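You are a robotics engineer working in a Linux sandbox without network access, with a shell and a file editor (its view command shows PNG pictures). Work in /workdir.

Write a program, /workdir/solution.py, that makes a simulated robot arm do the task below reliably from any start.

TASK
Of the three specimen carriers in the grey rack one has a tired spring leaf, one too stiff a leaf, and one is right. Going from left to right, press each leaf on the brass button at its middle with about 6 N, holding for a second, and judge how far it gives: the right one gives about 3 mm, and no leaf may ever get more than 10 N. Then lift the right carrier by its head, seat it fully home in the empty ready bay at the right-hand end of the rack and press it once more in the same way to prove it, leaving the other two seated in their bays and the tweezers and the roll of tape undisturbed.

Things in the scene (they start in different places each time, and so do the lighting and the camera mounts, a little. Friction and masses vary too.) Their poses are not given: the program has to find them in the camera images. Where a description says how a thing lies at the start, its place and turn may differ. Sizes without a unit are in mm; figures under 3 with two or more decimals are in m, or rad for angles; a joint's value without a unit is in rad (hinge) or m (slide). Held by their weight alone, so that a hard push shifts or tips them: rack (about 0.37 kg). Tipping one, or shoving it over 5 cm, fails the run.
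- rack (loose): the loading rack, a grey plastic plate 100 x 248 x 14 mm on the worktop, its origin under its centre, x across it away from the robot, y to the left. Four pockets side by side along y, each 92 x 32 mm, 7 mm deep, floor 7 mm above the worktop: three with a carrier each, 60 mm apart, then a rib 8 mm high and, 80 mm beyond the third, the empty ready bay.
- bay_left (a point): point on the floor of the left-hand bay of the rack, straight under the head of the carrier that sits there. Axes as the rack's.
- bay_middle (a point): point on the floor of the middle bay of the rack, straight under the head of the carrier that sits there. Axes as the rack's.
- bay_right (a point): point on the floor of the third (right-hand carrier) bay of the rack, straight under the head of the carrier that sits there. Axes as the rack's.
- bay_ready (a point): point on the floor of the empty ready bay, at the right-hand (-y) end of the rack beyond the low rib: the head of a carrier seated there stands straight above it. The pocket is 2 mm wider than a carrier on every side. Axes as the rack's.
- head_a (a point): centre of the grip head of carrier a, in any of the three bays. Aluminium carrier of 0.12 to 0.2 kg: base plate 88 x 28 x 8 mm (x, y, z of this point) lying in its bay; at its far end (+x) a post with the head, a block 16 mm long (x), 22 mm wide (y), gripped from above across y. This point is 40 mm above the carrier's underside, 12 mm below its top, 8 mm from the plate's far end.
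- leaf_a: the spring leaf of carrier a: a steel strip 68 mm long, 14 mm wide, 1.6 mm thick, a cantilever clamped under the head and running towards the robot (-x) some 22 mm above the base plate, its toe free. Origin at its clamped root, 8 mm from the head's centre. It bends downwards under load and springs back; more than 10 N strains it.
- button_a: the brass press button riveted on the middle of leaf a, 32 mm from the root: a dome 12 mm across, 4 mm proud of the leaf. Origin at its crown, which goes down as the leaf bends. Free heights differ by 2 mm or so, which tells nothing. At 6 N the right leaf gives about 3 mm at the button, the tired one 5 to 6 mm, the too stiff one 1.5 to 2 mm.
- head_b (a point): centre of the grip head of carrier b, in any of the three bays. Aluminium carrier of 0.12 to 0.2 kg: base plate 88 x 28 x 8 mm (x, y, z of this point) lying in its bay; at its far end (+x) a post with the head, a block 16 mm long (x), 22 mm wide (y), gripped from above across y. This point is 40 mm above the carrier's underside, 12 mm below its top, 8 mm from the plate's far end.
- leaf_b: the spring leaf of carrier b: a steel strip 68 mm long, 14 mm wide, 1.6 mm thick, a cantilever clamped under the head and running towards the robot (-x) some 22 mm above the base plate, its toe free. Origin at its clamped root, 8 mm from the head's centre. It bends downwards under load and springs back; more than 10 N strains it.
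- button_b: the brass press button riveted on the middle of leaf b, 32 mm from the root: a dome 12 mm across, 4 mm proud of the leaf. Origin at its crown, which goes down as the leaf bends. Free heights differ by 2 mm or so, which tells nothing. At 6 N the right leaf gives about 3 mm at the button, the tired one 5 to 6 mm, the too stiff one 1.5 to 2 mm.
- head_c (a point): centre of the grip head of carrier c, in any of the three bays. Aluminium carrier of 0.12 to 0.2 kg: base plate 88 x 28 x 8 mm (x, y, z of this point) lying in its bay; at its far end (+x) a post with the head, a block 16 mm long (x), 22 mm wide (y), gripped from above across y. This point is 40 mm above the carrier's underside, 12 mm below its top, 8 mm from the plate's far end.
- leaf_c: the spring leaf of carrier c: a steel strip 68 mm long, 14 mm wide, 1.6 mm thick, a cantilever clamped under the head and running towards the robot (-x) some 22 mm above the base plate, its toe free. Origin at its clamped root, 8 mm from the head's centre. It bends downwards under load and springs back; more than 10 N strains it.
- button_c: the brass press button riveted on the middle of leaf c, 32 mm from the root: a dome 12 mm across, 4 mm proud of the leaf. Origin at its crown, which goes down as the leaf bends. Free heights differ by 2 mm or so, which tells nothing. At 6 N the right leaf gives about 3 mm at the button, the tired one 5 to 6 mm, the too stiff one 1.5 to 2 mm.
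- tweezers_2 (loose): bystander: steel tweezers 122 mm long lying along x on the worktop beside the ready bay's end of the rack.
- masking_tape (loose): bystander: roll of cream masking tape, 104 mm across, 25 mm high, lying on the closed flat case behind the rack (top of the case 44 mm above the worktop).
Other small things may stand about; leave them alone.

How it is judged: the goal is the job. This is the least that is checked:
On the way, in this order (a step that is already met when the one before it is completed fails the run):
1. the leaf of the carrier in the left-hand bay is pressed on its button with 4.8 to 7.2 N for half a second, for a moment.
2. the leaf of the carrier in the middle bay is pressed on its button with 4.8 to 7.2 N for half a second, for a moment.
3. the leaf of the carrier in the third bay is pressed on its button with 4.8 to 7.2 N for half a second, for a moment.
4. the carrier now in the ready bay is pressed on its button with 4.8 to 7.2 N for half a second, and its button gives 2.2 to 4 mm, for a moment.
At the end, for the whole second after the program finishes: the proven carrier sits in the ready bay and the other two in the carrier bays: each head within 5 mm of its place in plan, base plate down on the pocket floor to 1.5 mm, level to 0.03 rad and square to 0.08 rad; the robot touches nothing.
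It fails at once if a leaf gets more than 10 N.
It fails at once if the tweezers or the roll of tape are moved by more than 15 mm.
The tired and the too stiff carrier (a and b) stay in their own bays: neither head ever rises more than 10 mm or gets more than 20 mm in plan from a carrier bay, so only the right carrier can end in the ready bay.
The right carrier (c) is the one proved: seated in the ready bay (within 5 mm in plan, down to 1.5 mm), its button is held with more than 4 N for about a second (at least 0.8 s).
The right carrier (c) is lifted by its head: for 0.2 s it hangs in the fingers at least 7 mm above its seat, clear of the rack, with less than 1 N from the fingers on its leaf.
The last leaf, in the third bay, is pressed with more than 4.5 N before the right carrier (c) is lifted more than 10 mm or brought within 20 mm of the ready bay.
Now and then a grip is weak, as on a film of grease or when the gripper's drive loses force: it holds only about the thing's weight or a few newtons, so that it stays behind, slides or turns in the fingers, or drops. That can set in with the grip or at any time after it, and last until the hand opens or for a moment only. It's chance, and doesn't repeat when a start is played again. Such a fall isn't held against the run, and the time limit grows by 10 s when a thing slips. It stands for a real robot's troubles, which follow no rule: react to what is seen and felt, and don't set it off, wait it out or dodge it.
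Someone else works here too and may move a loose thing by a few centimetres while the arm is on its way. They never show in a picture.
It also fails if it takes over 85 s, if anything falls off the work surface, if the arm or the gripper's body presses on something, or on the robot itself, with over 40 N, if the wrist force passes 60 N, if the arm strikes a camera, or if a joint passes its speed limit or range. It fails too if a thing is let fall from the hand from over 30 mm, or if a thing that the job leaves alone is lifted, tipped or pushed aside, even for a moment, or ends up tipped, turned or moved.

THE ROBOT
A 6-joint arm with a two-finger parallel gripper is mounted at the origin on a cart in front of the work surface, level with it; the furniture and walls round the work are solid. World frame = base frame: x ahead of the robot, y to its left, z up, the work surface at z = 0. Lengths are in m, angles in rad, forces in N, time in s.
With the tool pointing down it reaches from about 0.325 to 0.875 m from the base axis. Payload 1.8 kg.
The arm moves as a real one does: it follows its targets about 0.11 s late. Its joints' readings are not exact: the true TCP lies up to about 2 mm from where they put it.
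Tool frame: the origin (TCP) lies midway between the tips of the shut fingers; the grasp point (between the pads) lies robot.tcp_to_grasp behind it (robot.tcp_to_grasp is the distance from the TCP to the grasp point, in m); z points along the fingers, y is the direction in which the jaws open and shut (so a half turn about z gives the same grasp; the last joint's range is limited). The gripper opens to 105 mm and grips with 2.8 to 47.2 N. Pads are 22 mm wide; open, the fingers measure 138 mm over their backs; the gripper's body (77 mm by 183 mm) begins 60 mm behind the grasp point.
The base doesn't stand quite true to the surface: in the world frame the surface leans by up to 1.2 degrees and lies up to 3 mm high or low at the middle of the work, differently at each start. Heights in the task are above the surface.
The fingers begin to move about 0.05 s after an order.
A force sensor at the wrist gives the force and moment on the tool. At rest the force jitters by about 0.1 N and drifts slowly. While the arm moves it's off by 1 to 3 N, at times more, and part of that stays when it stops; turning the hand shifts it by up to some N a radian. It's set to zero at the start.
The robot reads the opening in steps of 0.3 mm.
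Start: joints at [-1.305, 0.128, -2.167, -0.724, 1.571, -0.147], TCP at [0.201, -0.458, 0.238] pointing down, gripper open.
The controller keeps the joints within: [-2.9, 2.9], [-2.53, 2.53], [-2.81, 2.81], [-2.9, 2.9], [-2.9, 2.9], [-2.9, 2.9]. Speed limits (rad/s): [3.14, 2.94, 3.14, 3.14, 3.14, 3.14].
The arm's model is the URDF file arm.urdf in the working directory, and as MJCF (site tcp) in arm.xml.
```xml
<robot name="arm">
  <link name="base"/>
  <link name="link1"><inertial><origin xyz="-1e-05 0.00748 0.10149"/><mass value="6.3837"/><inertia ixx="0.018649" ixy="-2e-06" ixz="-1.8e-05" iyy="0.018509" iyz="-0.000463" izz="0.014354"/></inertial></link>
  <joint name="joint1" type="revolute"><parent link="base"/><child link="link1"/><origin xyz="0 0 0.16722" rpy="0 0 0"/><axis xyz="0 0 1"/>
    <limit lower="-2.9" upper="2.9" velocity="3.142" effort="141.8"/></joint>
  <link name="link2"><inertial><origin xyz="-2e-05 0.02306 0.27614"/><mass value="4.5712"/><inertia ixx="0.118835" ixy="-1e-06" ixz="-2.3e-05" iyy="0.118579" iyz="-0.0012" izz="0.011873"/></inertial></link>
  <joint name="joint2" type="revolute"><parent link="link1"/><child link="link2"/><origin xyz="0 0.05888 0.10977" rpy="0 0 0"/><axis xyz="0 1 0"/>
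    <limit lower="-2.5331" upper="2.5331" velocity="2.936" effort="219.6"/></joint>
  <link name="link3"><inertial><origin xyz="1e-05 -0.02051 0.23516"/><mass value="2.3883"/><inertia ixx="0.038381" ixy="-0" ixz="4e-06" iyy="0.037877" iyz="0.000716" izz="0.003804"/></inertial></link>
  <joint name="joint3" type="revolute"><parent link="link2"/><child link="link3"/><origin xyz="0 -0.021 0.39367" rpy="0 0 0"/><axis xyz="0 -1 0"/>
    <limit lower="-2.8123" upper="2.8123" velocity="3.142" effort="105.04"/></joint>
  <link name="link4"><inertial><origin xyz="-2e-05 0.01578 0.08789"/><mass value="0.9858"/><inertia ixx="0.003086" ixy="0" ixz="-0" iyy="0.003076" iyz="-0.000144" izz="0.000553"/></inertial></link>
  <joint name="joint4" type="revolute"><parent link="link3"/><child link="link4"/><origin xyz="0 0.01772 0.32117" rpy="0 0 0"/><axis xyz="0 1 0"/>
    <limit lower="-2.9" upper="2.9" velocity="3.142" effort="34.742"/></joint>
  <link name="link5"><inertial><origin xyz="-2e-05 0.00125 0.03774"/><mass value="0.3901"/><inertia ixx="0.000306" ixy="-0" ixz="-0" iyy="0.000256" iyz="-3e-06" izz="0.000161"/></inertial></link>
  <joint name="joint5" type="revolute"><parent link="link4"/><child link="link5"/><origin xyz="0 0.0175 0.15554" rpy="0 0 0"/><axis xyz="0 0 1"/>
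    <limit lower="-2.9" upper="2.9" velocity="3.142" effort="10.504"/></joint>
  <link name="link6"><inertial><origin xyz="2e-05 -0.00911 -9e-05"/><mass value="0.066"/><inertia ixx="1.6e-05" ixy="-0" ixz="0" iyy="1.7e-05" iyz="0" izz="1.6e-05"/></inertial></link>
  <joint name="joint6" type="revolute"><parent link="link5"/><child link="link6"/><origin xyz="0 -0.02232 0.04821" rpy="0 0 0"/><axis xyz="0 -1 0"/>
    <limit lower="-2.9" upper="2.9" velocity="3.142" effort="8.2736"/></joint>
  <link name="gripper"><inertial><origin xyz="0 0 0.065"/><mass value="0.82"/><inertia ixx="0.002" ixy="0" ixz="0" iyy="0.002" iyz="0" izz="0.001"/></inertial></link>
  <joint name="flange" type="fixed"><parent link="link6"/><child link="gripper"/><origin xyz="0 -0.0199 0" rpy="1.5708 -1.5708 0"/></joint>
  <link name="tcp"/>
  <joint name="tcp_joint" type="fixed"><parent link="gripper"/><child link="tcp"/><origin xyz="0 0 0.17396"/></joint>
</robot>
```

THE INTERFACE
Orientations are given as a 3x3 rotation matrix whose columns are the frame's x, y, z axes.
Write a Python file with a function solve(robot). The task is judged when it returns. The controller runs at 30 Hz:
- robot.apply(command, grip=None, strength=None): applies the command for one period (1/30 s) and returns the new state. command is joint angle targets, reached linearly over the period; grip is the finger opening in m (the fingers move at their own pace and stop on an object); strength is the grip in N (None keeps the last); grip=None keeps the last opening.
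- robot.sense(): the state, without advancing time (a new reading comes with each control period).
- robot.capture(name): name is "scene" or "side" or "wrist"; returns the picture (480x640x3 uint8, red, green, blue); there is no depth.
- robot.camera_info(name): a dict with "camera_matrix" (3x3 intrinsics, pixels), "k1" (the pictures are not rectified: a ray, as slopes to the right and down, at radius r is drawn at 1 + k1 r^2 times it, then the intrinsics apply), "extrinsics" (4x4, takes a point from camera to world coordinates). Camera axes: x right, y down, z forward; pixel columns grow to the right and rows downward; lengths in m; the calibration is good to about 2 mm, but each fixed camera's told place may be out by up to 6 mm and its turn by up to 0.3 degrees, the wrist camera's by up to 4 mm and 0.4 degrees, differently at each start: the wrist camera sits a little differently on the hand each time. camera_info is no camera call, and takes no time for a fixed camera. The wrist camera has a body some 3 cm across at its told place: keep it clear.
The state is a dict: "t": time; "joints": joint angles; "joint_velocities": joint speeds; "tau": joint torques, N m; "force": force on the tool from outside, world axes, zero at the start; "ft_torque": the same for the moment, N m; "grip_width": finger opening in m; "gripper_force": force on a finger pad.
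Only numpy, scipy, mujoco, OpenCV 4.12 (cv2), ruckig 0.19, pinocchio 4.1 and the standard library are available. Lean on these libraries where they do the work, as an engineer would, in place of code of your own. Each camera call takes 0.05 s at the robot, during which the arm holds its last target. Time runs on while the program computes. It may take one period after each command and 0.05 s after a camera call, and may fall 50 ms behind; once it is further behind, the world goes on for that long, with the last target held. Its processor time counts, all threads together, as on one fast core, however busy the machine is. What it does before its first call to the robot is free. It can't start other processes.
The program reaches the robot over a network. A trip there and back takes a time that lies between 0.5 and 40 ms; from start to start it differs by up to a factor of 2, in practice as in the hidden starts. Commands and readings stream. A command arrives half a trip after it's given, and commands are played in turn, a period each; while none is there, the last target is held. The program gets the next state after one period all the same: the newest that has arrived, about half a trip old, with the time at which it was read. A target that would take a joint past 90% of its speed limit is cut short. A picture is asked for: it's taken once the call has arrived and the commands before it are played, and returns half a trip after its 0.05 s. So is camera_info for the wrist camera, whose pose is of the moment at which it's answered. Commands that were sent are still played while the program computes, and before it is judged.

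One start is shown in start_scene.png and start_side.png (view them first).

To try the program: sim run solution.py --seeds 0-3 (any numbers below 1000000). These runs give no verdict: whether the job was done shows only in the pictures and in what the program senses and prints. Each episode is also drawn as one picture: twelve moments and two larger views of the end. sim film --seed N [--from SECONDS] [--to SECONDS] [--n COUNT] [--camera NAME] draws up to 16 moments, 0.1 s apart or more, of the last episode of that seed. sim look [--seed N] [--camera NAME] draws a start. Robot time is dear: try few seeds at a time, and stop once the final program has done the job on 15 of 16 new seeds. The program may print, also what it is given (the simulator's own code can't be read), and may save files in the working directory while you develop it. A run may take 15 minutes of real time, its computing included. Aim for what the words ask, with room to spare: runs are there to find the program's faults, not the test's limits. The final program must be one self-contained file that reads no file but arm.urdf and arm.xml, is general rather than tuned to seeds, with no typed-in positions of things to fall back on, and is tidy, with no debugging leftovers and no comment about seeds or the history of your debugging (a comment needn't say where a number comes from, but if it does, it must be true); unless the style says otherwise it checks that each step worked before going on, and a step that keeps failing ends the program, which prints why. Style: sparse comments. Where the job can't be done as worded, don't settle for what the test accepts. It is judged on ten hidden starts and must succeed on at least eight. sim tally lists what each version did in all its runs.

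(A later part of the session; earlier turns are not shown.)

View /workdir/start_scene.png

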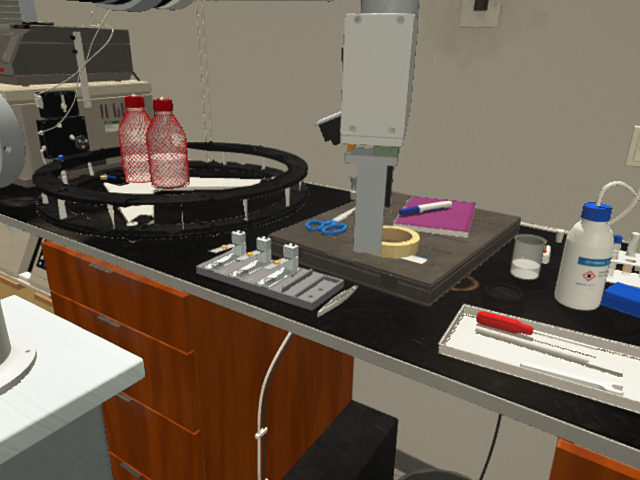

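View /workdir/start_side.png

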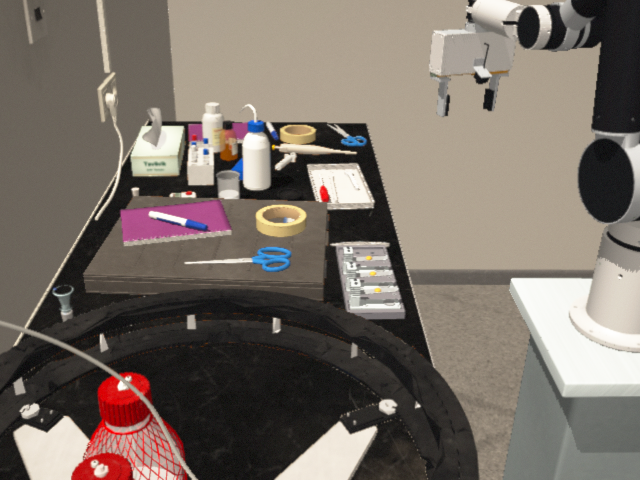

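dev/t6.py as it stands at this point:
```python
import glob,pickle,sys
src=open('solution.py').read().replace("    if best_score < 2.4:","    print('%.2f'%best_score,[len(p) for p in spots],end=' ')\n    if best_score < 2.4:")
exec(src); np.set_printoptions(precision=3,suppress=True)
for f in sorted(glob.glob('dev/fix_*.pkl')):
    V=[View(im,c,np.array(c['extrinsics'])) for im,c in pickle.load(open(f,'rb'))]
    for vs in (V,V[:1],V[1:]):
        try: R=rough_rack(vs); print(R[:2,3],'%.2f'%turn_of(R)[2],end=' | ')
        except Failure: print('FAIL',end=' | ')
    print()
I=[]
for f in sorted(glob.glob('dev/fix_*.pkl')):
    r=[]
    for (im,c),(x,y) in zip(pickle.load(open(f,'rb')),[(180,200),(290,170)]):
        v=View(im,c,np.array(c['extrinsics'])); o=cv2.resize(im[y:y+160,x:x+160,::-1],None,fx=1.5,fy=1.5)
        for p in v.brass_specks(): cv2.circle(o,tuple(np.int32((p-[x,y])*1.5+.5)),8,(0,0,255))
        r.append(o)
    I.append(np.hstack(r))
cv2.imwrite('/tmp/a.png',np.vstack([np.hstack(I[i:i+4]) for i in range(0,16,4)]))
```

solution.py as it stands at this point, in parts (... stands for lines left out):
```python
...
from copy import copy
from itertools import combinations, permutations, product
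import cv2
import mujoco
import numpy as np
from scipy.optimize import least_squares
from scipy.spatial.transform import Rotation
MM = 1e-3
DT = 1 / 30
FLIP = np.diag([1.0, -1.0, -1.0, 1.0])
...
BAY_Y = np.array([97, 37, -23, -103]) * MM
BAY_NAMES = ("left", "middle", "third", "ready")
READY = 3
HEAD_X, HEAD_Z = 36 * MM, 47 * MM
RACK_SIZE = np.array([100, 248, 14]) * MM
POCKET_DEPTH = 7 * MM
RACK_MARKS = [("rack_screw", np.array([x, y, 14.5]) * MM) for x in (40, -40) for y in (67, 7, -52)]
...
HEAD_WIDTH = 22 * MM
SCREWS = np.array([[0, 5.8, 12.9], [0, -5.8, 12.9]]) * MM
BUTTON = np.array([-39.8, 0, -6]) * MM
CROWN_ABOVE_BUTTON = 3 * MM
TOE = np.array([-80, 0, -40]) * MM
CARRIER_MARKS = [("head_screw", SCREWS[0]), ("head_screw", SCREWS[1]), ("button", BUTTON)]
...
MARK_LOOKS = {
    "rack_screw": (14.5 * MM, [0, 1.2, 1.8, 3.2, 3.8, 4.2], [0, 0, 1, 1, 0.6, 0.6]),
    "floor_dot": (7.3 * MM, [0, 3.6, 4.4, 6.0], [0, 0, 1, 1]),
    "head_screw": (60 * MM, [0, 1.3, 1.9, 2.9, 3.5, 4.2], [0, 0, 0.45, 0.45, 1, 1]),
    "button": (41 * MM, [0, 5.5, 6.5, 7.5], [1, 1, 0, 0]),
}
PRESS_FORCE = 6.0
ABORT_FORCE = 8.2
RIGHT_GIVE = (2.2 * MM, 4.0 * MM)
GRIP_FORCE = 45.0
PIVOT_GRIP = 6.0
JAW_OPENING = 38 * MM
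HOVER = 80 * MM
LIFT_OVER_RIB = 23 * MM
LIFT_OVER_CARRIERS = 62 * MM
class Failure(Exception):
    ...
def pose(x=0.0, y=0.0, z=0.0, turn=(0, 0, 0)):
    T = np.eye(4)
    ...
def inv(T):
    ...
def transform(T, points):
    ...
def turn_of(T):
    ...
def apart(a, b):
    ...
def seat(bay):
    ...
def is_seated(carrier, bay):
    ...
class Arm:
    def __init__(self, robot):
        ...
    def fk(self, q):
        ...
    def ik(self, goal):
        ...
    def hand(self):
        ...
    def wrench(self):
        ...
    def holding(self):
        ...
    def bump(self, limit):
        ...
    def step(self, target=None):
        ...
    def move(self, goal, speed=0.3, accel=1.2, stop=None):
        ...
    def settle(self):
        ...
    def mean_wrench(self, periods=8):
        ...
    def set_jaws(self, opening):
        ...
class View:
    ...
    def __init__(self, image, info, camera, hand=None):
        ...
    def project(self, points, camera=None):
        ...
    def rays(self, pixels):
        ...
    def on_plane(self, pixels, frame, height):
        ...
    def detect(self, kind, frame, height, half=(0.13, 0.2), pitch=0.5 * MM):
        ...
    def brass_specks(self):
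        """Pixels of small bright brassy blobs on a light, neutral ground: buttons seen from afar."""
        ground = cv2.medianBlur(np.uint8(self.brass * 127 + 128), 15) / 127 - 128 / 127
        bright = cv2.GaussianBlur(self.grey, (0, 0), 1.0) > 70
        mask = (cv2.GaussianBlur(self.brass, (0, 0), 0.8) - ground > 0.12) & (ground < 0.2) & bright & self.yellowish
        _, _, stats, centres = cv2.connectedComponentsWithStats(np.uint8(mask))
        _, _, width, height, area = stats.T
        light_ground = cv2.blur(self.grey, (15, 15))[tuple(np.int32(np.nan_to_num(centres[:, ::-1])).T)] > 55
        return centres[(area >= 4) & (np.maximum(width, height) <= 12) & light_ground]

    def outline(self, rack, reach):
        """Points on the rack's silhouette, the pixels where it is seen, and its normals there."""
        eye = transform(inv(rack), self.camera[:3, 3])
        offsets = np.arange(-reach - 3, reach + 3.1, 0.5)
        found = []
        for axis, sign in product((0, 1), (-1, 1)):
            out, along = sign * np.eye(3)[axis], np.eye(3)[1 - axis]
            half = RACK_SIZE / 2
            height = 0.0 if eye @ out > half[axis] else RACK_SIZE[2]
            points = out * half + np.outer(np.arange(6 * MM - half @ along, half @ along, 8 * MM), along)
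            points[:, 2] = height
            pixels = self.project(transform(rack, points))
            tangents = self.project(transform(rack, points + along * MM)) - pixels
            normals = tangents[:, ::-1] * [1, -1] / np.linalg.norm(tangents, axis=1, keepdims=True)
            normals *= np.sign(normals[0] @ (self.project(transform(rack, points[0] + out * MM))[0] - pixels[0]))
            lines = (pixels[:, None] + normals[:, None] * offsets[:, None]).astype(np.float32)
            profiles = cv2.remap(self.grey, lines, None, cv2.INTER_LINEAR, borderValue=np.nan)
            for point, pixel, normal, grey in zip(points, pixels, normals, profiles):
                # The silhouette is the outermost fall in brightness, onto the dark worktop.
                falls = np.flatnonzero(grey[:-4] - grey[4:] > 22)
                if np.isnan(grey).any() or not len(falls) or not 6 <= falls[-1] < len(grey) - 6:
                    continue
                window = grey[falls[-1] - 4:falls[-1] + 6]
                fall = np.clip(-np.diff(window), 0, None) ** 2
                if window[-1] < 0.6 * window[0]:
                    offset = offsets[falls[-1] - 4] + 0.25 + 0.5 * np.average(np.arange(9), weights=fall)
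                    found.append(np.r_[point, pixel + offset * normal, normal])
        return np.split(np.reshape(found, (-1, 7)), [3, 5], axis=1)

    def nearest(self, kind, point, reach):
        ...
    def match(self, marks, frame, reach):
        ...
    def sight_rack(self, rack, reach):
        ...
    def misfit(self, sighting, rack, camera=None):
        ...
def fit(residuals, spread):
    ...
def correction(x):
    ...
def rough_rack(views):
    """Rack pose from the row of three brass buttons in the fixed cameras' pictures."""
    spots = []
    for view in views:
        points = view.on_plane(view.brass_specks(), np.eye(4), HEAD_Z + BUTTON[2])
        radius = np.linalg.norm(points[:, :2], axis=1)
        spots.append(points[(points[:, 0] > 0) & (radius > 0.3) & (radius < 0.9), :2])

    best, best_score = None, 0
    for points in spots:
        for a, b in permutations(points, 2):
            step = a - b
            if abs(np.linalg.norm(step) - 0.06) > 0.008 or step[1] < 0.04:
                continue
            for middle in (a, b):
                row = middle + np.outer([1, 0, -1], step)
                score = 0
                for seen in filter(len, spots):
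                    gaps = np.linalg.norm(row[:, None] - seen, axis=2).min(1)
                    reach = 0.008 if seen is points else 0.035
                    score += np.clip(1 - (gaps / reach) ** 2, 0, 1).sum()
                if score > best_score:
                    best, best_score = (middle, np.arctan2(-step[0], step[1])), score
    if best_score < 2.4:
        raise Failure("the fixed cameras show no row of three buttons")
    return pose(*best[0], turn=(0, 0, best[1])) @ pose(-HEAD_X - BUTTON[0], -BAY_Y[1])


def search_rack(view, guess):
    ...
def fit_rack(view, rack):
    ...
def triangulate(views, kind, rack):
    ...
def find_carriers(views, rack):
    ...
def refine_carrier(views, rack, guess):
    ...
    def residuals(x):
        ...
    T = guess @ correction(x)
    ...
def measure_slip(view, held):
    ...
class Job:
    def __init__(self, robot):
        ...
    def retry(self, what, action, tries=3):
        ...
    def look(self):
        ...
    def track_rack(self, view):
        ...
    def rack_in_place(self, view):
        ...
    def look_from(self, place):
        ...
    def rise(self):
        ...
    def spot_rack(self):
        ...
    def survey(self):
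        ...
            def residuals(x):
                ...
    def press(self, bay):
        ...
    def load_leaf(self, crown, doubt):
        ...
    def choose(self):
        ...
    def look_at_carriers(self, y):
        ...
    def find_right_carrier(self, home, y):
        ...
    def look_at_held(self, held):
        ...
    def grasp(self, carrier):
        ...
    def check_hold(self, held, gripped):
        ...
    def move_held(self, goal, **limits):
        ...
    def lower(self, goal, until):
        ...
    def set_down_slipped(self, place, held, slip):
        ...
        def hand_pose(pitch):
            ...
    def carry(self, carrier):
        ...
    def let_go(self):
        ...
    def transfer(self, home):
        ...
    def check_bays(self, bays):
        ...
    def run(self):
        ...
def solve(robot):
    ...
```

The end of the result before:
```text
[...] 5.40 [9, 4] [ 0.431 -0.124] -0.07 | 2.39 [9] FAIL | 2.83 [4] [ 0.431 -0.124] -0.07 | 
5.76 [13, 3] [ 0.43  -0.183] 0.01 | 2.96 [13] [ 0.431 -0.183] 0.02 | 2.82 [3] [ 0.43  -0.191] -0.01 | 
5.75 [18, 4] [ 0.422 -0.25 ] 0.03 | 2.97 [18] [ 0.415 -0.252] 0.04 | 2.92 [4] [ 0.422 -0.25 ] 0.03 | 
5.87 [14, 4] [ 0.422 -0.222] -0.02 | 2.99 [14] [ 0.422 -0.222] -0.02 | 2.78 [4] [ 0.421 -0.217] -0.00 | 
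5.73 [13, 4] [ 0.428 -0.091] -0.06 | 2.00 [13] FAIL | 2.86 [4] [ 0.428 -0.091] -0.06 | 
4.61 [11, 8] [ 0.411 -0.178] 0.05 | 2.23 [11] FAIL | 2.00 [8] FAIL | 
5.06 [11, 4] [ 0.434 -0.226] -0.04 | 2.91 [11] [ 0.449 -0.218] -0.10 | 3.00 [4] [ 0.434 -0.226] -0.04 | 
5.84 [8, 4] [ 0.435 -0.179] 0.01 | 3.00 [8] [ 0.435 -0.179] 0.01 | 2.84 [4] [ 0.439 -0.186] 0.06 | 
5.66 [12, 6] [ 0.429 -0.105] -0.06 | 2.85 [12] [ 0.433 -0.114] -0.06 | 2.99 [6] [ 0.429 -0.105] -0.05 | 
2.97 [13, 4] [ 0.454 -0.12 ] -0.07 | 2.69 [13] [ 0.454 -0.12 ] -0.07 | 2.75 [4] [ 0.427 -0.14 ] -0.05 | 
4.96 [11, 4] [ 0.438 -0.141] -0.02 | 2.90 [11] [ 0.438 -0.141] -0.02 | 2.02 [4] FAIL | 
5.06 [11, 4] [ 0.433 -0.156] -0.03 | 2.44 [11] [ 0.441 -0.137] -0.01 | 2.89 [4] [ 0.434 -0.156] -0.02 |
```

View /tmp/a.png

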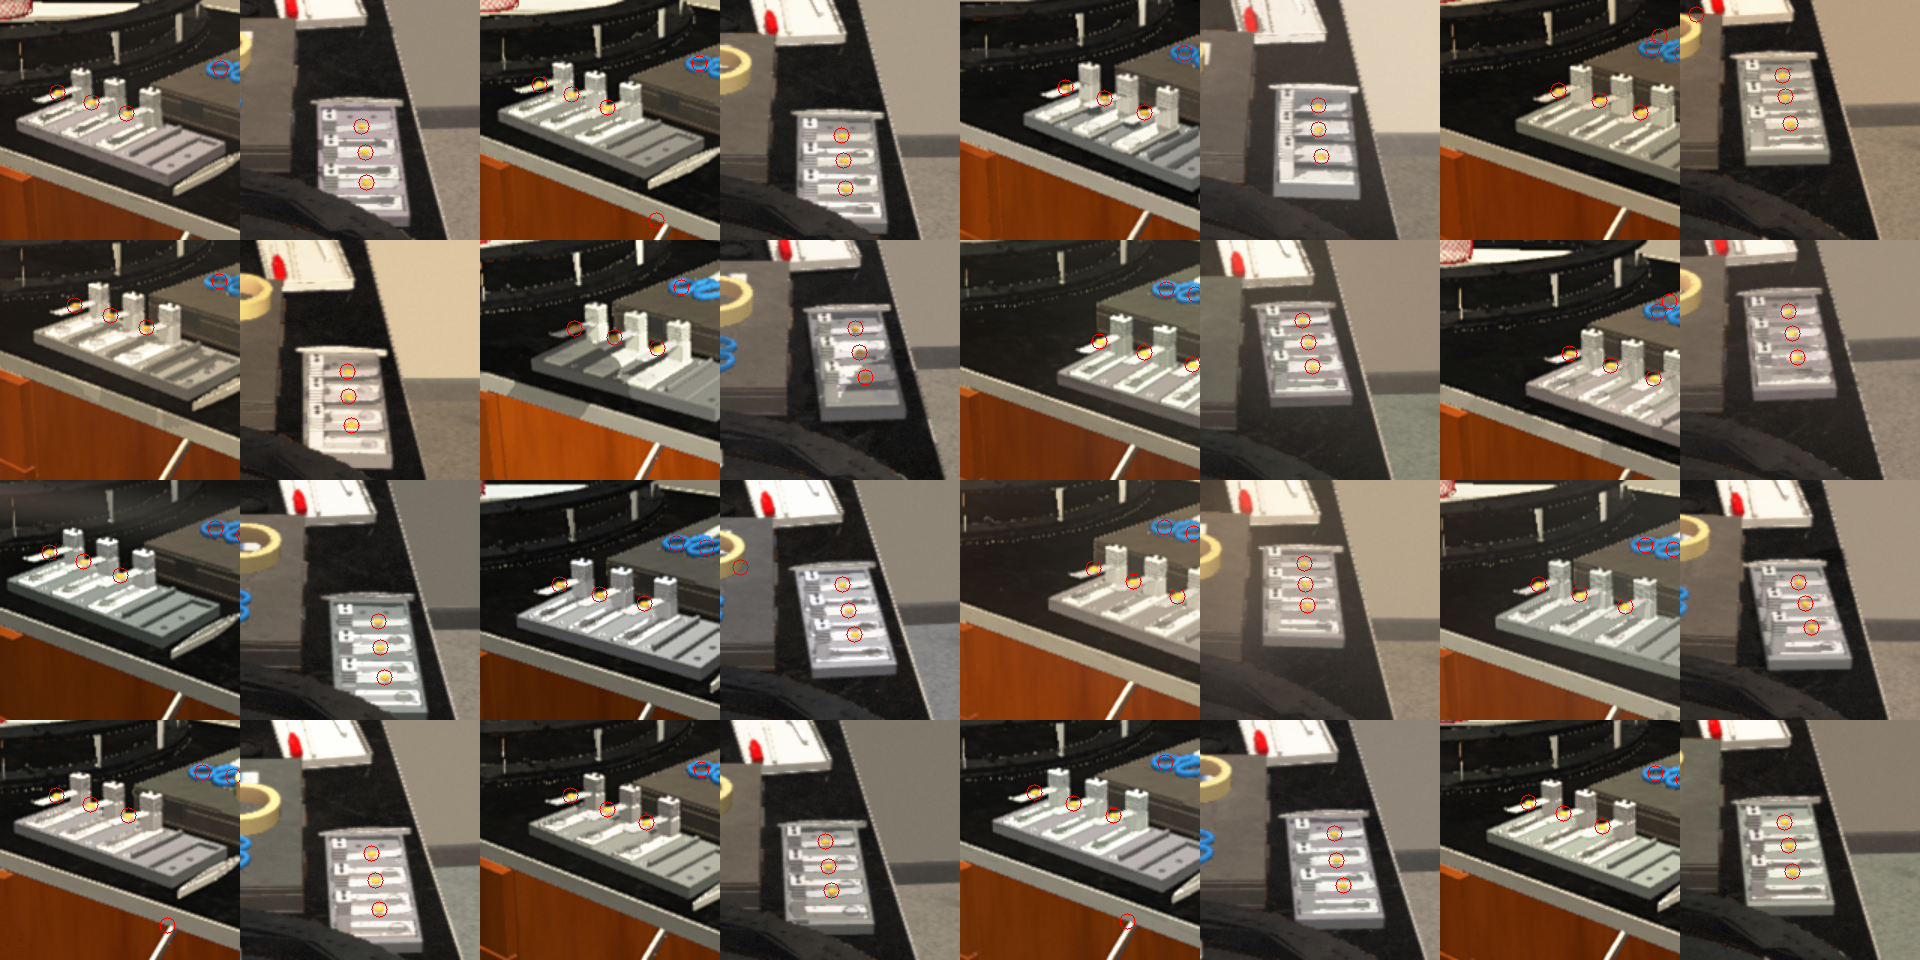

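```bash
cd /workdir; python3 - <<'E'
s=open('solution.py').read()
a=s.index('        bright = cv2.GaussianBlur'); b=s.index('    def outline(self')
s=s[:a]+'''        brass = cv2.GaussianBlur(self.brass, (0, 0), 0.8)
        bright = cv2.GaussianBlur(self.grey, (0, 0), 1.5) > 55
        mask = (brass > np.maximum(ground, 0) + 0.11) & (ground < 0.2) & bright & self.yellowish
        _, _, stats, centres = cv2.connectedComponentsWithStats(np.uint8(mask))
        _, _, width, height, area = stats.T
        return centres[(area >= 4) & (np.maximum(width, height) <= 14)]

'''+s[b:]
s=s.replace('reach = 0.008 if seen is points else 0.035','reach = 0.018 if seen is points else 0.055').replace('- 0.06) > 0.008 or step[1] < 0.04','- 0.06) > 0.012 or step[1] < 0.045').replace('on a light, neutral ground','on a neutral ground')
open('solution.py','w').write(s)
E
python3 dev/t6.py; cat solution.py
```

```text
5.94 [9, 3] [ 0.436 -0.086] -0.05 | 3.00 [9] [ 0.436 -0.086] -0.05 | 2.89 [3] [ 0.431 -0.083] -0.03 | 
5.68 [13, 3] [ 0.435 -0.09 ] -0.05 | 2.85 [13] [ 0.42  -0.092] -0.05 | 2.98 [3] [ 0.435 -0.09 ] -0.05 | 
5.26 [15, 3] [ 0.413 -0.171] -0.07 | 2.80 [15] [ 0.417 -0.171] 0.05 | 2.95 [3] [ 0.436 -0.165] -0.06 | 
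5.14 [13, 7] [ 0.441 -0.195] 0.03 | 2.81 [13] [ 0.441 -0.195] 0.03 | 2.82 [7] [ 0.426 -0.22 ] -0.04 | 
5.80 [12, 7] [ 0.431 -0.124] -0.07 | 2.85 [12] [ 0.441 -0.111] 0.03 | 2.97 [7] [ 0.431 -0.124] -0.07 | 
5.89 [17, 4] [ 0.431 -0.19 ] 0.01 | 2.98 [17] [ 0.432 -0.181] 0.02 | 2.96 [4] [ 0.43  -0.191] -0.02 | 
5.91 [20, 3] [ 0.422 -0.25 ] 0.03 | 3.00 [20] [ 0.415 -0.252] 0.05 | 2.99 [3] [ 0.422 -0.25 ] 0.03 | 
5.96 [18, 3] [ 0.421 -0.217] -0.01 | 3.00 [18] [ 0.423 -0.222] -0.02 | 2.99 [3] [ 0.421 -0.217] -0.01 | 
5.92 [14, 4] [ 0.428 -0.091] -0.07 | 2.66 [14] [ 0.428 -0.091] 0.02 | 2.97 [4] [ 0.428 -0.091] -0.07 | 
5.67 [13, 6] [ 0.411 -0.178] 0.04 | 2.90 [13] [ 0.408 -0.178] -0.05 | 2.71 [6] [ 0.424 -0.181] 0.01 | 
5.61 [11, 3] [ 0.448 -0.218] -0.11 | 2.99 [11] [ 0.448 -0.218] -0.11 | 3.00 [3] [ 0.434 -0.226] -0.03 | 
5.94 [8, 4] [ 0.435 -0.179] 0.02 | 3.00 [8] [ 0.435 -0.179] 0.02 | 2.98 [4] [ 0.439 -0.186] 0.06 | 
5.87 [14, 8] [ 0.433 -0.114] -0.06 | 2.98 [14] [ 0.433 -0.114] -0.06 | 3.00 [8] [ 0.429 -0.105] -0.04 | 
4.69 [16, 4] [ 0.427 -0.14 ] -0.05 | 2.85 [16] [ 0.453 -0.121] -0.08 | 2.93 [4] [ 0.427 -0.14 ] -0.05 | 
5.57 [13, 3] [ 0.437 -0.141] -0.01 | 2.92 [13] [ 0.436 -0.141] -0.05 | 2.85 [3] [ 0.427 -0.155] -0.07 | 
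5.64 [13, 7] [ 0.433 -0.156] -0.04 | 2.88 [13] [ 0.441 -0.137] -0.01 | 2.97 [7] [ 0.434 -0.156] -0.01 | 
"""Press three spring leaves, move the right carrier to the ready bay and prove it there.

The fixed cameras find the rack roughly. The wrist camera, calibrated on the rack's screws,
finds it exactly and checks it before each contact. Leaves are judged by force against travel.
Poses are 4x4 matrices. The hand frame is the TCP frame turned so that z points up the fingers.
"""
from copy import copy
from itertools import combinations, permutations, product

import cv2
import mujoco
import numpy as np
from scipy.optimize import least_squares
from scipy.spatial.transform import Rotation

MM = 1e-3
DT = 1 / 30
FLIP = np.diag([1.0, -1.0, -1.0, 1.0])

# Rack frame: origin under its centre.
BAY_Y = np.array([97, 37, -23, -103]) * MM
BAY_NAMES = ("left", "middle", "third", "ready")
READY = 3
HEAD_X, HEAD_Z = 36 * MM, 47 * MM
RACK_SIZE = np.array([100, 248, 14]) * MM
POCKET_DEPTH = 7 * MM
RACK_MARKS = [("rack_screw", np.array([x, y, 14.5]) * MM) for x in (40, -40) for y in (67, 7, -52)]
RACK_MARKS += [("floor_dot", np.array([x * MM, y, 7.3 * MM])) for x in (8, -22) for y in BAY_Y]

# Carrier frame: origin at the centre of the head.
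HEAD_WIDTH = 22 * MM
SCREWS = np.array([[0, 5.8, 12.9], [0, -5.8, 12.9]]) * MM
BUTTON = np.array([-39.8, 0, -6]) * MM
CROWN_ABOVE_BUTTON = 3 * MM
TOE = np.array([-80, 0, -40]) * MM
CARRIER_MARKS = [("head_screw", SCREWS[0]), ("head_screw", SCREWS[1]), ("button", BUTTON)]

# Round marks: height above the worktop, and brightness (brassiness for buttons) by radius in mm.
MARK_LOOKS = {
    "rack_screw": (14.5 * MM, [0, 1.2, 1.8, 3.2, 3.8, 4.2], [0, 0, 1, 1, 0.6, 0.6]),
    "floor_dot": (7.3 * MM, [0, 3.6, 4.4, 6.0], [0, 0, 1, 1]),
    "head_screw": (60 * MM, [0, 1.3, 1.9, 2.9, 3.5, 4.2], [0, 0, 0.45, 0.45, 1, 1]),
    "button": (41 * MM, [0, 5.5, 6.5, 7.5], [1, 1, 0, 0]),
}

PRESS_FORCE = 6.0
ABORT_FORCE = 8.2
RIGHT_GIVE = (2.2 * MM, 4.0 * MM)
GRIP_FORCE = 45.0
PIVOT_GRIP = 6.0
JAW_OPENING = 38 * MM
HOVER = 80 * MM
LIFT_OVER_RIB = 23 * MM
LIFT_OVER_CARRIERS = 62 * MM


class Failure(Exception):
    """A step did not work."""


def pose(x=0.0, y=0.0, z=0.0, turn=(0, 0, 0)):
    T = np.eye(4)
    T[:3, :3] = Rotation.from_rotvec(turn).as_matrix()
    T[:3, 3] = x, y, z
    return T


def inv(T):
    return np.linalg.inv(T)


def transform(T, points):
    return points @ T[:3, :3].T + T[:3, 3]


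def turn_of(T):
    return Rotation.from_matrix(T[:3, :3]).as_rotvec()


def apart(a, b):
    return np.linalg.norm(a[:3, 3] - b[:3, 3])


def seat(bay):
    """Pose in the rack of a carrier seated in the middle of a bay."""
    return pose(HEAD_X, BAY_Y[bay], HEAD_Z)


def is_seated(carrier, bay):
    off = inv(seat(bay)) @ carrier
    turn = np.abs(turn_of(off))
    return (np.abs(off[:2, 3]).max() < 3.5 * MM and abs(off[2, 3]) < 2 * MM
            and turn[0] < 0.12 and turn[1] < 0.06 and turn[2] < 0.08)


class Arm:
    def __init__(self, robot):
        self.model = mujoco.MjModel.from_xml_path("arm.xml")
        self.data = mujoco.MjData(self.model)
        self.robot = robot
        self.state = robot.sense()
        self.q = np.array(self.state["joints"], float)
        self.target = self.fk(self.q)
        self.opening = None
        self.strength = GRIP_FORCE
        self.periods_empty = 0

    def fk(self, q):
        self.data.qpos[:] = q
        mujoco.mj_kinematics(self.model, self.data)
        T = np.eye(4)
        T[:3, :3] = self.data.site("tcp").xmat.reshape(3, 3)
        T[:3, 3] = self.data.site("tcp").xpos
        return T @ FLIP

    def ik(self, goal):
        q, jac = self.q.copy(), np.zeros((6, 6))
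        for _ in range(20):
            T = self.fk(q)
            error = np.r_[goal[:3, 3] - T[:3, 3], turn_of(goal @ inv(T))]
            if np.abs(error).max() < 1e-6 and np.all(np.abs(q) < self.model.jnt_range[:, 1] - 0.03):
                return q
            mujoco.mj_comPos(self.model, self.data)
            mujoco.mj_jacSite(self.model, self.data, jac[:3], jac[3:], self.model.site("tcp").id)
            q += np.linalg.solve(jac, error)
        raise Failure("a pose is out of the arm's reach")

    @property
    def hand(self):
        return self.fk(self.state["joints"])

    @property
    def wrench(self):
        return np.r_[self.state["force"], self.state["ft_torque"]]

    def holding(self):
        return self.state["grip_width"] > HEAD_WIDTH - 4 * MM and self.periods_empty < 4

    def bump(self, limit):
        """A test for the force having changed by more than a limit from what it is now."""
        zero = self.wrench
        return lambda: np.linalg.norm((self.wrench - zero)[:3]) > limit

    def step(self, target=None):
        if target is not None:
            self.q, self.target = self.ik(target), target
        self.state = self.robot.apply(self.q, grip=self.opening, strength=self.strength)
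        self.periods_empty = 0 if self.state["gripper_force"] > 0.05 else self.periods_empty + 1

    def move(self, goal, speed=0.3, accel=1.2, stop=None):
        """Minimum-jerk straight move. Returns False if stop() cut it short."""
        start = self.target
        shift, turn = goal[:3, 3] - start[:3, 3], turn_of(inv(start) @ goal)
        length, angle = np.linalg.norm(shift), np.linalg.norm(turn)
        duration = max(1.875 * length / speed, np.sqrt(5.8 * length / accel),
                       1.875 * angle / 2.0, np.sqrt(5.8 * angle / 7.0), 0.1)
        for u in np.linspace(0, 1, int(duration / DT) + 2)[1:]:
            u = u ** 3 * (10 - 15 * u + 6 * u * u)
            self.step(pose(*(shift * u)) @ start @ pose(turn=turn * u))
            if stop and stop():
                return False
        return True

    def settle(self):
        for i in range(25):
            self.step()
            if i >= 5 and np.abs(self.state["joint_velocities"]).max() < 0.006:
                break

    def mean_wrench(self, periods=8):
        readings = []
        for _ in range(periods):
            self.step()
            readings.append(self.wrench)
        return np.mean(readings, axis=0)

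    def set_jaws(self, opening):
        """Move the fingers and return the width at which they come to rest."""
        self.opening = opening
        widths = []
        while len(widths) < 7 or (np.ptp(widths[-4:]) > 0.4 * MM and len(widths) < 45):
            self.step()
            widths.append(self.state["grip_width"])
        return widths[-1]


class View:
    """A picture, with the lens and the pose of the camera that took it."""

    def __init__(self, image, info, camera, hand=None):
        self.K = np.array(info["camera_matrix"], float)
        self.k1 = float(info["k1"])
        self.camera, self.hand = camera, hand
        rgb = image.astype(np.float32)
        self.grey = cv2.cvtColor(rgb, cv2.COLOR_RGB2GRAY)
        self.light = np.log(self.grey + 20)
        self.brass = (rgb[..., 0] - rgb[..., 2]) / (rgb[..., 0] + rgb[..., 2] + 20)
        self.yellowish = rgb[..., 1] - rgb[..., 2] > 0.4 * (rgb[..., 0] - rgb[..., 2])
        self.marks = {}

    def project(self, points, camera=None):
        p = transform(inv(self.camera if camera is None else camera), np.atleast_2d(points))
        slope = p[:, :2] / p[:, 2:]
        slope = slope * (1 + self.k1 * (slope ** 2).sum(1, keepdims=True))
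        return slope * self.K.diagonal()[:2] + self.K[:2, 2]

    def rays(self, pixels):
        if len(pixels) == 0:
            return np.zeros((0, 3))
        slope = cv2.undistortPoints(np.reshape(pixels, (-1, 1, 2)).astype(float), self.K,
                                    np.array([self.k1, 0, 0, 0]))[:, 0]
        rays = np.c_[slope, np.ones(len(slope))] @ self.camera[:3, :3].T
        return rays / np.linalg.norm(rays, axis=1, keepdims=True)

    def on_plane(self, pixels, frame, height):
        """Where the pixels' rays meet the plane z = height of a frame, in that frame."""
        eye = transform(inv(frame), self.camera[:3, 3])
        rays = self.rays(pixels) @ frame[:3, :3]
        return eye + rays * (height - eye[2]) / rays[:, 2:]

    def detect(self, kind, frame, height, half=(0.13, 0.2), pitch=0.5 * MM):
        """Pixels of the marks of one kind, by template matching in a plan view of their plane."""
        _, radii, profile = MARK_LOOKS[kind]
        n = int(radii[-1] * MM / pitch)
        grid = np.arange(-n, n + 1) * pitch / MM
        template = np.interp(np.hypot(*np.meshgrid(grid, grid)), radii, profile).astype(np.float32)

        # The map is computed coarsely and enlarged.
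        block = 8
        nx, ny = (int(2 * h / pitch / block) for h in half)
        corner = self.on_plane(self.K[:2, 2], frame, height)[0] - [*half, 0]
        ix, iy = np.mgrid[:nx, :ny].reshape(2, -1) * block + (block - 1) / 2
        coarse = self.project(transform(frame, corner + np.c_[ix, iy, 0 * ix] * pitch))
        fine = cv2.resize(coarse.reshape(nx, ny, 2).astype(np.float32), None, fx=block, fy=block)
        plan = cv2.remap(self.brass if kind == "button" else self.light, fine, None, cv2.INTER_LINEAR)

        score = cv2.matchTemplate(plan, template, cv2.TM_CCOEFF_NORMED)
        if kind == "button":
            # An overexposed button is brassy only towards its rim.
            clipped = np.minimum(plan, 0.08) + 0.1 * plan
            score = np.maximum(score, cv2.matchTemplate(clipped, template, cv2.TM_CCOEFF_NORMED))
        peaks = (score > 0.72) & (score == cv2.dilate(score, np.ones((9, 9), np.uint8)))
        found = []
        for i, j in np.argwhere(peaks[1:-1, 1:-1]) + 1:
            if plan[i:i + 2 * n + 1, j:j + 2 * n + 1].std() < 0.025:
                continue
            di, dj = ((a - c) / (2 * (a - 2 * b + c) - 1e-9)
                      for a, b, c in (score[i - 1:i + 2, j], score[i, j - 1:j + 2]))
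            found.append(corner + np.array([i + di + n, j + dj + n, 0]) * pitch)
        return self.project(transform(frame, np.reshape(found, (-1, 3))))

    def brass_specks(self):
        """Pixels of small bright brassy blobs on a neutral ground: buttons seen from afar."""
        ground = cv2.medianBlur(np.uint8(self.brass * 127 + 128), 15) / 127 - 128 / 127
        brass = cv2.GaussianBlur(self.brass, (0, 0), 0.8)
        bright = cv2.GaussianBlur(self.grey, (0, 0), 1.5) > 55
        mask = (brass > np.maximum(ground, 0) + 0.11) & (ground < 0.2) & bright & self.yellowish
        _, _, stats, centres = cv2.connectedComponentsWithStats(np.uint8(mask))
        _, _, width, height, area = stats.T
        return centres[(area >= 4) & (np.maximum(width, height) <= 14)]

    def outline(self, rack, reach):
        """Points on the rack's silhouette, the pixels where it is seen, and its normals there."""
        eye = transform(inv(rack), self.camera[:3, 3])
        offsets = np.arange(-reach - 3, reach + 3.1, 0.5)
        found = []
        for axis, sign in product((0, 1), (-1, 1)):
            out, along = sign * np.eye(3)[axis], np.eye(3)[1 - axis]
            half = RACK_SIZE / 2
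            height = 0.0 if eye @ out > half[axis] else RACK_SIZE[2]
            points = out * half + np.outer(np.arange(6 * MM - half @ along, half @ along, 8 * MM), along)
            points[:, 2] = height
            pixels = self.project(transform(rack, points))
            tangents = self.project(transform(rack, points + along * MM)) - pixels
            normals = tangents[:, ::-1] * [1, -1] / np.linalg.norm(tangents, axis=1, keepdims=True)
            normals *= np.sign(normals[0] @ (self.project(transform(rack, points[0] + out * MM))[0] - pixels[0]))
            lines = (pixels[:, None] + normals[:, None] * offsets[:, None]).astype(np.float32)
            profiles = cv2.remap(self.grey, lines, None, cv2.INTER_LINEAR, borderValue=np.nan)
            for point, pixel, normal, grey in zip(points, pixels, normals, profiles):
                # The silhouette is the outermost fall in brightness, onto the dark worktop.
                falls = np.flatnonzero(grey[:-4] - grey[4:] > 22)
                if np.isnan(grey).any() or not len(falls) or not 6 <= falls[-1] < len(grey) - 6:
                    continue
                window = grey[falls[-1] - 4:falls[-1] + 6]
                fall = np.clip(-np.diff(window), 0, None) ** 2
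                if window[-1] < 0.6 * window[0]:
                    offset = offsets[falls[-1] - 4] + 0.25 + 0.5 * np.average(np.arange(9), weights=fall)
                    found.append(np.r_[point, pixel + offset * normal, normal])
        return np.split(np.reshape(found, (-1, 7)), [3, 5], axis=1)

    def nearest(self, kind, point, reach):
        """The detected mark within reach (pixels) of a point's image, or None."""
        pixels = self.marks[kind]
        gaps = np.linalg.norm(pixels - self.project(point), axis=1)
        return pixels[gaps.argmin()] if len(gaps) and gaps.min() < reach else None

    def match(self, marks, frame, reach):
        """The model points that have a detected mark, and those marks' pixels."""
        pairs = [(p, self.nearest(kind, transform(frame, p), reach)) for kind, p in marks]
        pairs = [pair for pair in pairs if pair[1] is not None]
        return np.reshape([p for p, _ in pairs], (-1, 3)), np.reshape([u for _, u in pairs], (-1, 2))

    def sight_rack(self, rack, reach):
        """Rack points, their pixels and the image directions in which those pixels are measured."""
        points, pixels, normals = self.outline(rack, reach)
< truncated lines 322-557 >
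...ening = 0.0
        views, racks = [], []
        for yaw, side, height in ((0, 0, 0.16), (-0.7, -0.01, 0.12), (0.7, -0.01, 0.12), (0, 0.04, 0.09)):
            self.arm.move(self.rack @ pose(y=side, turn=(0, 0, yaw)) @ pose(-0.03, -0.015, height), speed=0.5)
            views.append(self.look())
            self.rack = search_rack(views[-1], self.rack)
            racks.append(self.rack)

        for reach in (12, 5, 3):
            sightings = [view.sight_rack(T, reach) for view, T in zip(views, racks)]

            def residuals(x):
                moved_rack, moved_mount = self.rack @ correction(x[:6]), self.mount @ correction(x[6:])
                return np.concatenate([view.misfit(sighting, moved_rack, view.hand @ moved_mount)
                                       for view, sighting in zip(views, sightings)])

            x, error = fit(residuals, [10 * MM] * 3 + [0.02, 0.02, 0.1] + [2 * MM] * 3 + [0.008] * 3)
            rack, mount = self.rack @ correction(x[:6]), self.mount @ correction(x[6:])
            racks = [rack] * len(views)
            for view in views:
                view.camera = view.hand @ mount
        if any(apart(search_rack(view, rack), rack) > 5 * MM or (np.abs(view.misfit(sighting, rack)) < 1).sum() < 35
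               for view, sighting in zip(views, sightings)):
            raise Failure("the views disagree, as when the rack is moved between them")
        self.rack, self.mount = rack, mount

        carriers = find_carriers(views[1:], self.rack)
        for bay in range(3):
            buttons = [button for T, button in carriers if is_seated(T, bay)]
            if not buttons:
                raise Failure(f"no carrier is seen seated in the {BAY_NAMES[bay]} bay")
            self.buttons[bay] = buttons[0]

    def press(self, bay):
        """Hold the button in a bay down with PRESS_FORCE for a second; return the leaf's give."""
        arm = self.arm
        x, y, z = self.buttons[bay]
        arm.opening = 0.0
        self.look_from(pose(x - 10 * MM, y, HOVER))
        crown = self.rack @ pose(x, y, z + CROWN_ABOVE_BUTTON)
        doubt = (2.5 if self.height_known else 6) * MM
        try:
            if not arm.move(crown @ pose(z=doubt + 2 * MM), accel=0.4, stop=arm.bump(4.0)):
                raise Failure("the fingers met something on the way to the button")
            arm.settle()
            heights, forces = self.load_leaf(crown, doubt)
        finally:
            self.rise()

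        loaded = forces > 1.0
        slope, contact = np.polyfit(forces[loaded], heights[loaded], 1)
        give = -slope * PRESS_FORCE
        print(f"{BAY_NAMES[bay]} bay: gives {give / MM:.2f} mm, held at {forces[-30:].mean():.1f} N")
        if abs(contact) > doubt + 2 * MM or not 0.8 * MM < give < 9 * MM:
            raise Failure("what was pressed does not feel like the button")
        if not self.height_known:
            self.rack, self.mount = self.rack @ pose(z=contact), pose(z=contact) @ self.mount
            self.height_known = True
        return give

    def load_leaf(self, crown, doubt):
        arm = self.arm
        zero = arm.mean_wrench()[:3]
        to_crown = inv(crown)
        commands = [(to_crown @ arm.target)[2, 3]] * 7
        heights, forces = [], []
        stiffness, held = 4.0 / MM, 0
        while held < 1.15 / DT:
            arm.step(crown @ pose(z=commands[-1]))
            heights.append((to_crown @ arm.hand)[2, 3])
            forces.append((arm.wrench[:3] - zero) @ crown[:3, 2])
            force = np.mean(forces[-2:])
            if force > ABORT_FORCE:
                raise Failure("the force rose too far")
            if (force < 1.0 and heights[-1] < -doubt - 3 * MM) or heights[-1] < -doubt - 9 * MM:
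                raise Failure("the button was not met")
            if len(forces) > 9 / DT:
                raise Failure("the force does not settle")
            held = held + 1 if abs(force - PRESS_FORCE) < 0.6 else 0

            loaded = np.array(forces) > 0.7
            if force > 2.0 and loaded.sum() > 3:
                slope = np.polyfit(np.array(forces)[loaded], np.array(heights)[loaded], 1)[0]
                stiffness = 1 / np.clip(-slope, 0.2 * MM, 1.1 * MM)
            # The arm lags: count the travel that is ordered but not yet made.
            missing = (PRESS_FORCE - force) / stiffness - (commands[-7] - commands[-1])
            speed = np.clip(4.0 * missing, -3 * MM, 5 * MM)
            if force < 0.5:
                speed = 4.5 * MM
            elif abs(force - PRESS_FORCE) < 0.15:
                speed = 0.0
            commands.append(commands[-1] - speed * DT)
        return np.array(heights), np.array(forces)

    def choose(self):
        gives = [self.retry(f"pressing in the {BAY_NAMES[bay]} bay", lambda: self.press(bay)) for bay in range(3)]
        stiff, right, tired = np.argsort(gives)
        if not (RIGHT_GIVE[0] < gives[right] < RIGHT_GIVE[1]
                and gives[stiff] < 0.85 * gives[right] < 0.7 * gives[tired]):
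            raise Failure("the leaves do not sort into stiff, right and tired")
        return int(right)

    def look_at_carriers(self, y):
        """Two pictures from either side of a place along the rack."""
        views = []
        for side in (0.025, -0.025, 0.025):
            before = self.rack
            view = self.look_from(pose(-0.025, y - self.mount[1, 3] + side, 0.1))
            views = [view] if apart(self.rack, before) > 2 * MM else views + [view]
            if len(views) == 2:
                break
        return views

    def find_right_carrier(self, home, y):
        """Pose and button of the carrier that is not one of the two that stay."""
        staying = [bay for bay in range(3) if bay != home]
        for _ in range(3):
            views = self.look_at_carriers(y)
            for T, button in find_carriers(views, self.rack):
                if all(apart(T, seat(bay)) > 12 * MM for bay in staying):
                    return T, button
            strays = [button for button in triangulate(views, "button", self.rack)
                      if all(np.linalg.norm(button - self.buttons[bay]) > 10 * MM for bay in staying)]
            y = np.clip(strays[0][1] - 0.01 * np.sign(y - strays[0][1]), -0.14, 0.12) if strays else -0.5 * y
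        raise Failure("the right carrier is not seen upright; it may have fallen over")

    def look_at_held(self, held):
        view = self.look()
        frame = view.hand @ held
        close_up = copy(view)
        close_up.marks = {"head_screw": view.detect("head_screw", frame, SCREWS[0, 2], (0.07, 0.05)),
                          "button": view.detect("button", frame, BUTTON[2], (0.1, 0.05))}
        return view, close_up

    def grasp(self, carrier):
        """Close on the head. Returns the carrier's pose in the hand."""
        arm = self.arm
        if abs(carrier[2, 3] - HEAD_Z) < 2.5 * MM and carrier[2, 2] > np.cos(0.08):
            carrier = pose(*carrier[:2, 3], HEAD_Z, turn=(0, 0, turn_of(carrier)[2]))
        grip = carrier @ pose(z=-self.robot.tcp_to_grasp)
        arm.opening, arm.strength = JAW_OPENING, GRIP_FORCE
        self.look_from(grip @ pose(z=45 * MM))
        if not arm.move(self.rack @ grip, speed=0.08, stop=arm.bump(6.0)):
            raise Failure("the fingers met something on the way to the head")
        arm.settle()
        width = arm.set_jaws(0.0)
        if abs(width - HEAD_WIDTH) > 2.5 * MM:
            raise Failure(f"the fingers closed to {width / MM:.1f} mm, not on the head")
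        # The pads centre and square the head.
        held = inv(arm.hand) @ self.rack @ carrier
        return pose(held[0, 3], 0, held[2, 3], turn=(0, turn_of(held)[1], 0))

    def check_hold(self, held, gripped):
        """Compare the held carrier with its picture as gripped. Returns its slip, or None."""
        view, close_up = self.look_at_held(held)
        if not self.arm.holding():
            raise Failure("the carrier has slipped out of the fingers")
        unmoved = []
        for kind, point in CARRIER_MARKS:
            before = gripped.nearest(kind, transform(gripped.hand @ held, point), 8)
            now = close_up.nearest(kind, transform(view.hand @ held, point), 40 if kind == "button" else 12)
            if now is not None and before is not None:
                unmoved.append(np.linalg.norm(now - before) < (3.0 if kind == "button" else 1.2))
            elif now is not None:
                unmoved.append(np.linalg.norm(now - view.project(transform(view.hand @ held, point))) < 6)
        if unmoved and all(unmoved):
            return view, None
        slip = measure_slip(close_up, held)
        print(f"the carrier has turned by {turn_of(slip)[1]:.2f} rad and slid by {-slip[2, 3] / MM:.1f} mm")
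        return view, slip

    def move_held(self, goal, **limits):
        """Move with the carrier. Returns False if it met something."""
        self.in_the_air = True
        bump = self.arm.bump(6.0)
        arrived = self.arm.move(goal, stop=lambda: bump() or not self.arm.holding(), **limits)
        if not self.arm.holding():
            raise Failure("the carrier has slipped out of the fingers")
        if not arrived:
            self.arm.move(self.arm.hand)
        return arrived

    def lower(self, goal, until):
        """Creep down to a hand pose until the load bears. Returns the height left over."""
        arm = self.arm
        height = np.clip((inv(goal) @ arm.target)[2, 3], 0, POCKET_DEPTH + 3 * MM)
        if self.move_held(goal @ pose(z=height), accel=0.3):
            zero = arm.mean_wrench()
            pushes = [0.0]
            while np.mean(pushes[-2:]) < until and height > -3 * MM and arm.holding():
                height -= (10 if height > 1.5 * MM else 4) * MM * DT
                arm.step(goal @ pose(z=height))
                pushes.append((arm.wrench - zero)[:3] @ goal[:3, 2])
        arm.settle()
        self.in_the_air = False
        return (inv(goal) @ arm.hand)[2, 3]

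    def set_down_slipped(self, place, held, slip):
        """Land the drooping toe first, then let the carrier pivot level between the pads."""
        arm = self.arm
        droop = min(turn_of(slip)[1], 0.0)

        def hand_pose(pitch):
            head = transform(pose(*TOE, turn=(0, pitch, 0)), -TOE)
            return self.rack @ place @ pose(*(head - slip[:3, 3])) @ inv(held)

        self.lower(hand_pose(droop), until=2.0)
        arm.strength = PIVOT_GRIP
        bump = arm.bump(5.0)
        for pitch in np.linspace(droop, 0, int(-droop / 0.25) + 2)[1:]:
            if not arm.move(hand_pose(pitch), speed=0.05, accel=0.1, stop=bump):
                break
        arm.settle()

    def carry(self, carrier):
        """Take the carrier by its head from where it stands and put it down in the ready bay."""
        arm = self.arm
        held = self.grasp(carrier)
        _, gripped = self.look_at_held(held)
        self.move_held(pose(z=12 * MM) @ arm.target, accel=0.3)
        _, slip = self.check_hold(held, gripped)
        if slip is not None:
            self.set_down_slipped(carrier, held, slip)
            raise Failure("the grip did not hold")

        x, y, z = carrier[:3, 3]
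        lift = max(LIFT_OVER_CARRIERS if y > BAY_Y[2] + 15 * MM else LIFT_OVER_RIB, z - HEAD_Z + 15 * MM)
        low, high, across = (seat(READY) @ pose(z=h) @ inv(held) for h in (LIFT_OVER_RIB, LIFT_OVER_CARRIERS, lift))
        up = pose(x, y, HEAD_Z + lift, turn=(0, 0, turn_of(carrier)[2])) @ inv(held)
        if not (self.move_held(self.rack @ up) and self.move_held(self.rack @ across)):
            print("the carrier caught on something; going higher")
            across = across @ pose(z=45 * MM)
            up = pose(z=(self.rack @ across)[2, 3] - arm.target[2, 3]) @ arm.target
            if not (self.move_held(up, speed=0.1) and self.move_held(self.rack @ across, speed=0.15)):
                raise Failure("the carrier is stuck")

        for _ in range(2):
            self.move_held(self.rack @ low, speed=0.12)
            view, slip = self.check_hold(held, gripped)
            if not self.rack_in_place(view):
                self.move_held(self.rack @ high)
                self.look_from(high)
                _, slip = self.check_hold(held, gripped)
            if slip is not None:
                self.set_down_slipped(seat(READY), held, slip)
                return
            if self.lower(self.rack @ seat(READY) @ inv(held), until=3.5) < 2.5 * MM:
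                return
            print("the carrier bears before it is home")

    def let_go(self):
        """Lower whatever is still between the fingers until it bears, open, and rise."""
        arm = self.arm
        if arm.holding() and self.in_the_air:
            drop = (inv(self.rack) @ arm.target)[2, 3] - (HEAD_Z - self.robot.tcp_to_grasp)
            arm.move(pose(z=-max(drop, 0)) @ arm.target, speed=0.03, stop=arm.bump(3.0))
            arm.settle()
        if arm.state["grip_width"] > HEAD_WIDTH - 4 * MM:
            arm.set_jaws(JAW_OPENING)
        self.in_the_air = False
        self.rise()

    def transfer(self, home):
        carrier, button = self.find_right_carrier(home, BAY_Y[home])
        for _ in range(4):
            try:
                self.carry(carrier)
            except Failure as failure:
                print(f"moving the carrier: {failure}")
            self.let_go()
            carrier, button = self.find_right_carrier(home, (inv(self.rack) @ self.arm.target)[1, 3])
            if is_seated(carrier, READY):
                self.buttons[READY] = button
                return
            print("the carrier is not yet seated in the ready bay")
        raise Failure("the carrier could not be seated in the ready bay")

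    def check_bays(self, bays):
        missing = set(bays)
        for y in (0.0, BAY_Y[READY], BAY_Y[0]):
            carriers = find_carriers(self.look_at_carriers(y), self.rack)
            missing = {bay for bay in missing if not any(is_seated(T, bay) for T, _ in carriers)}
            if not missing:
                return
        raise Failure(f"no carrier is seen seated in the {BAY_NAMES[min(missing)]} bay")

    def run(self):
        self.retry("surveying the rack", self.survey)
        home = self.retry("judging the leaves", self.choose, tries=2)
        print(f"the right carrier is in the {BAY_NAMES[home]} bay")
        self.transfer(home)
        give = self.retry("proving the carrier", lambda: self.press(READY))
        if not RIGHT_GIVE[0] < give < RIGHT_GIVE[1]:
            raise Failure("the carrier in the ready bay does not give as it should")
        self.check_bays(bay for bay in range(4) if bay != home)
        print("done: the right carrier is seated in the ready bay and proven")


def solve(robot):
    cv2.setNumThreads(1)
    job = Job(robot)
    try:
        job.run()
    except Failure as failure:
        print(f"stopped: {failure}")
    job.arm.settle()
```

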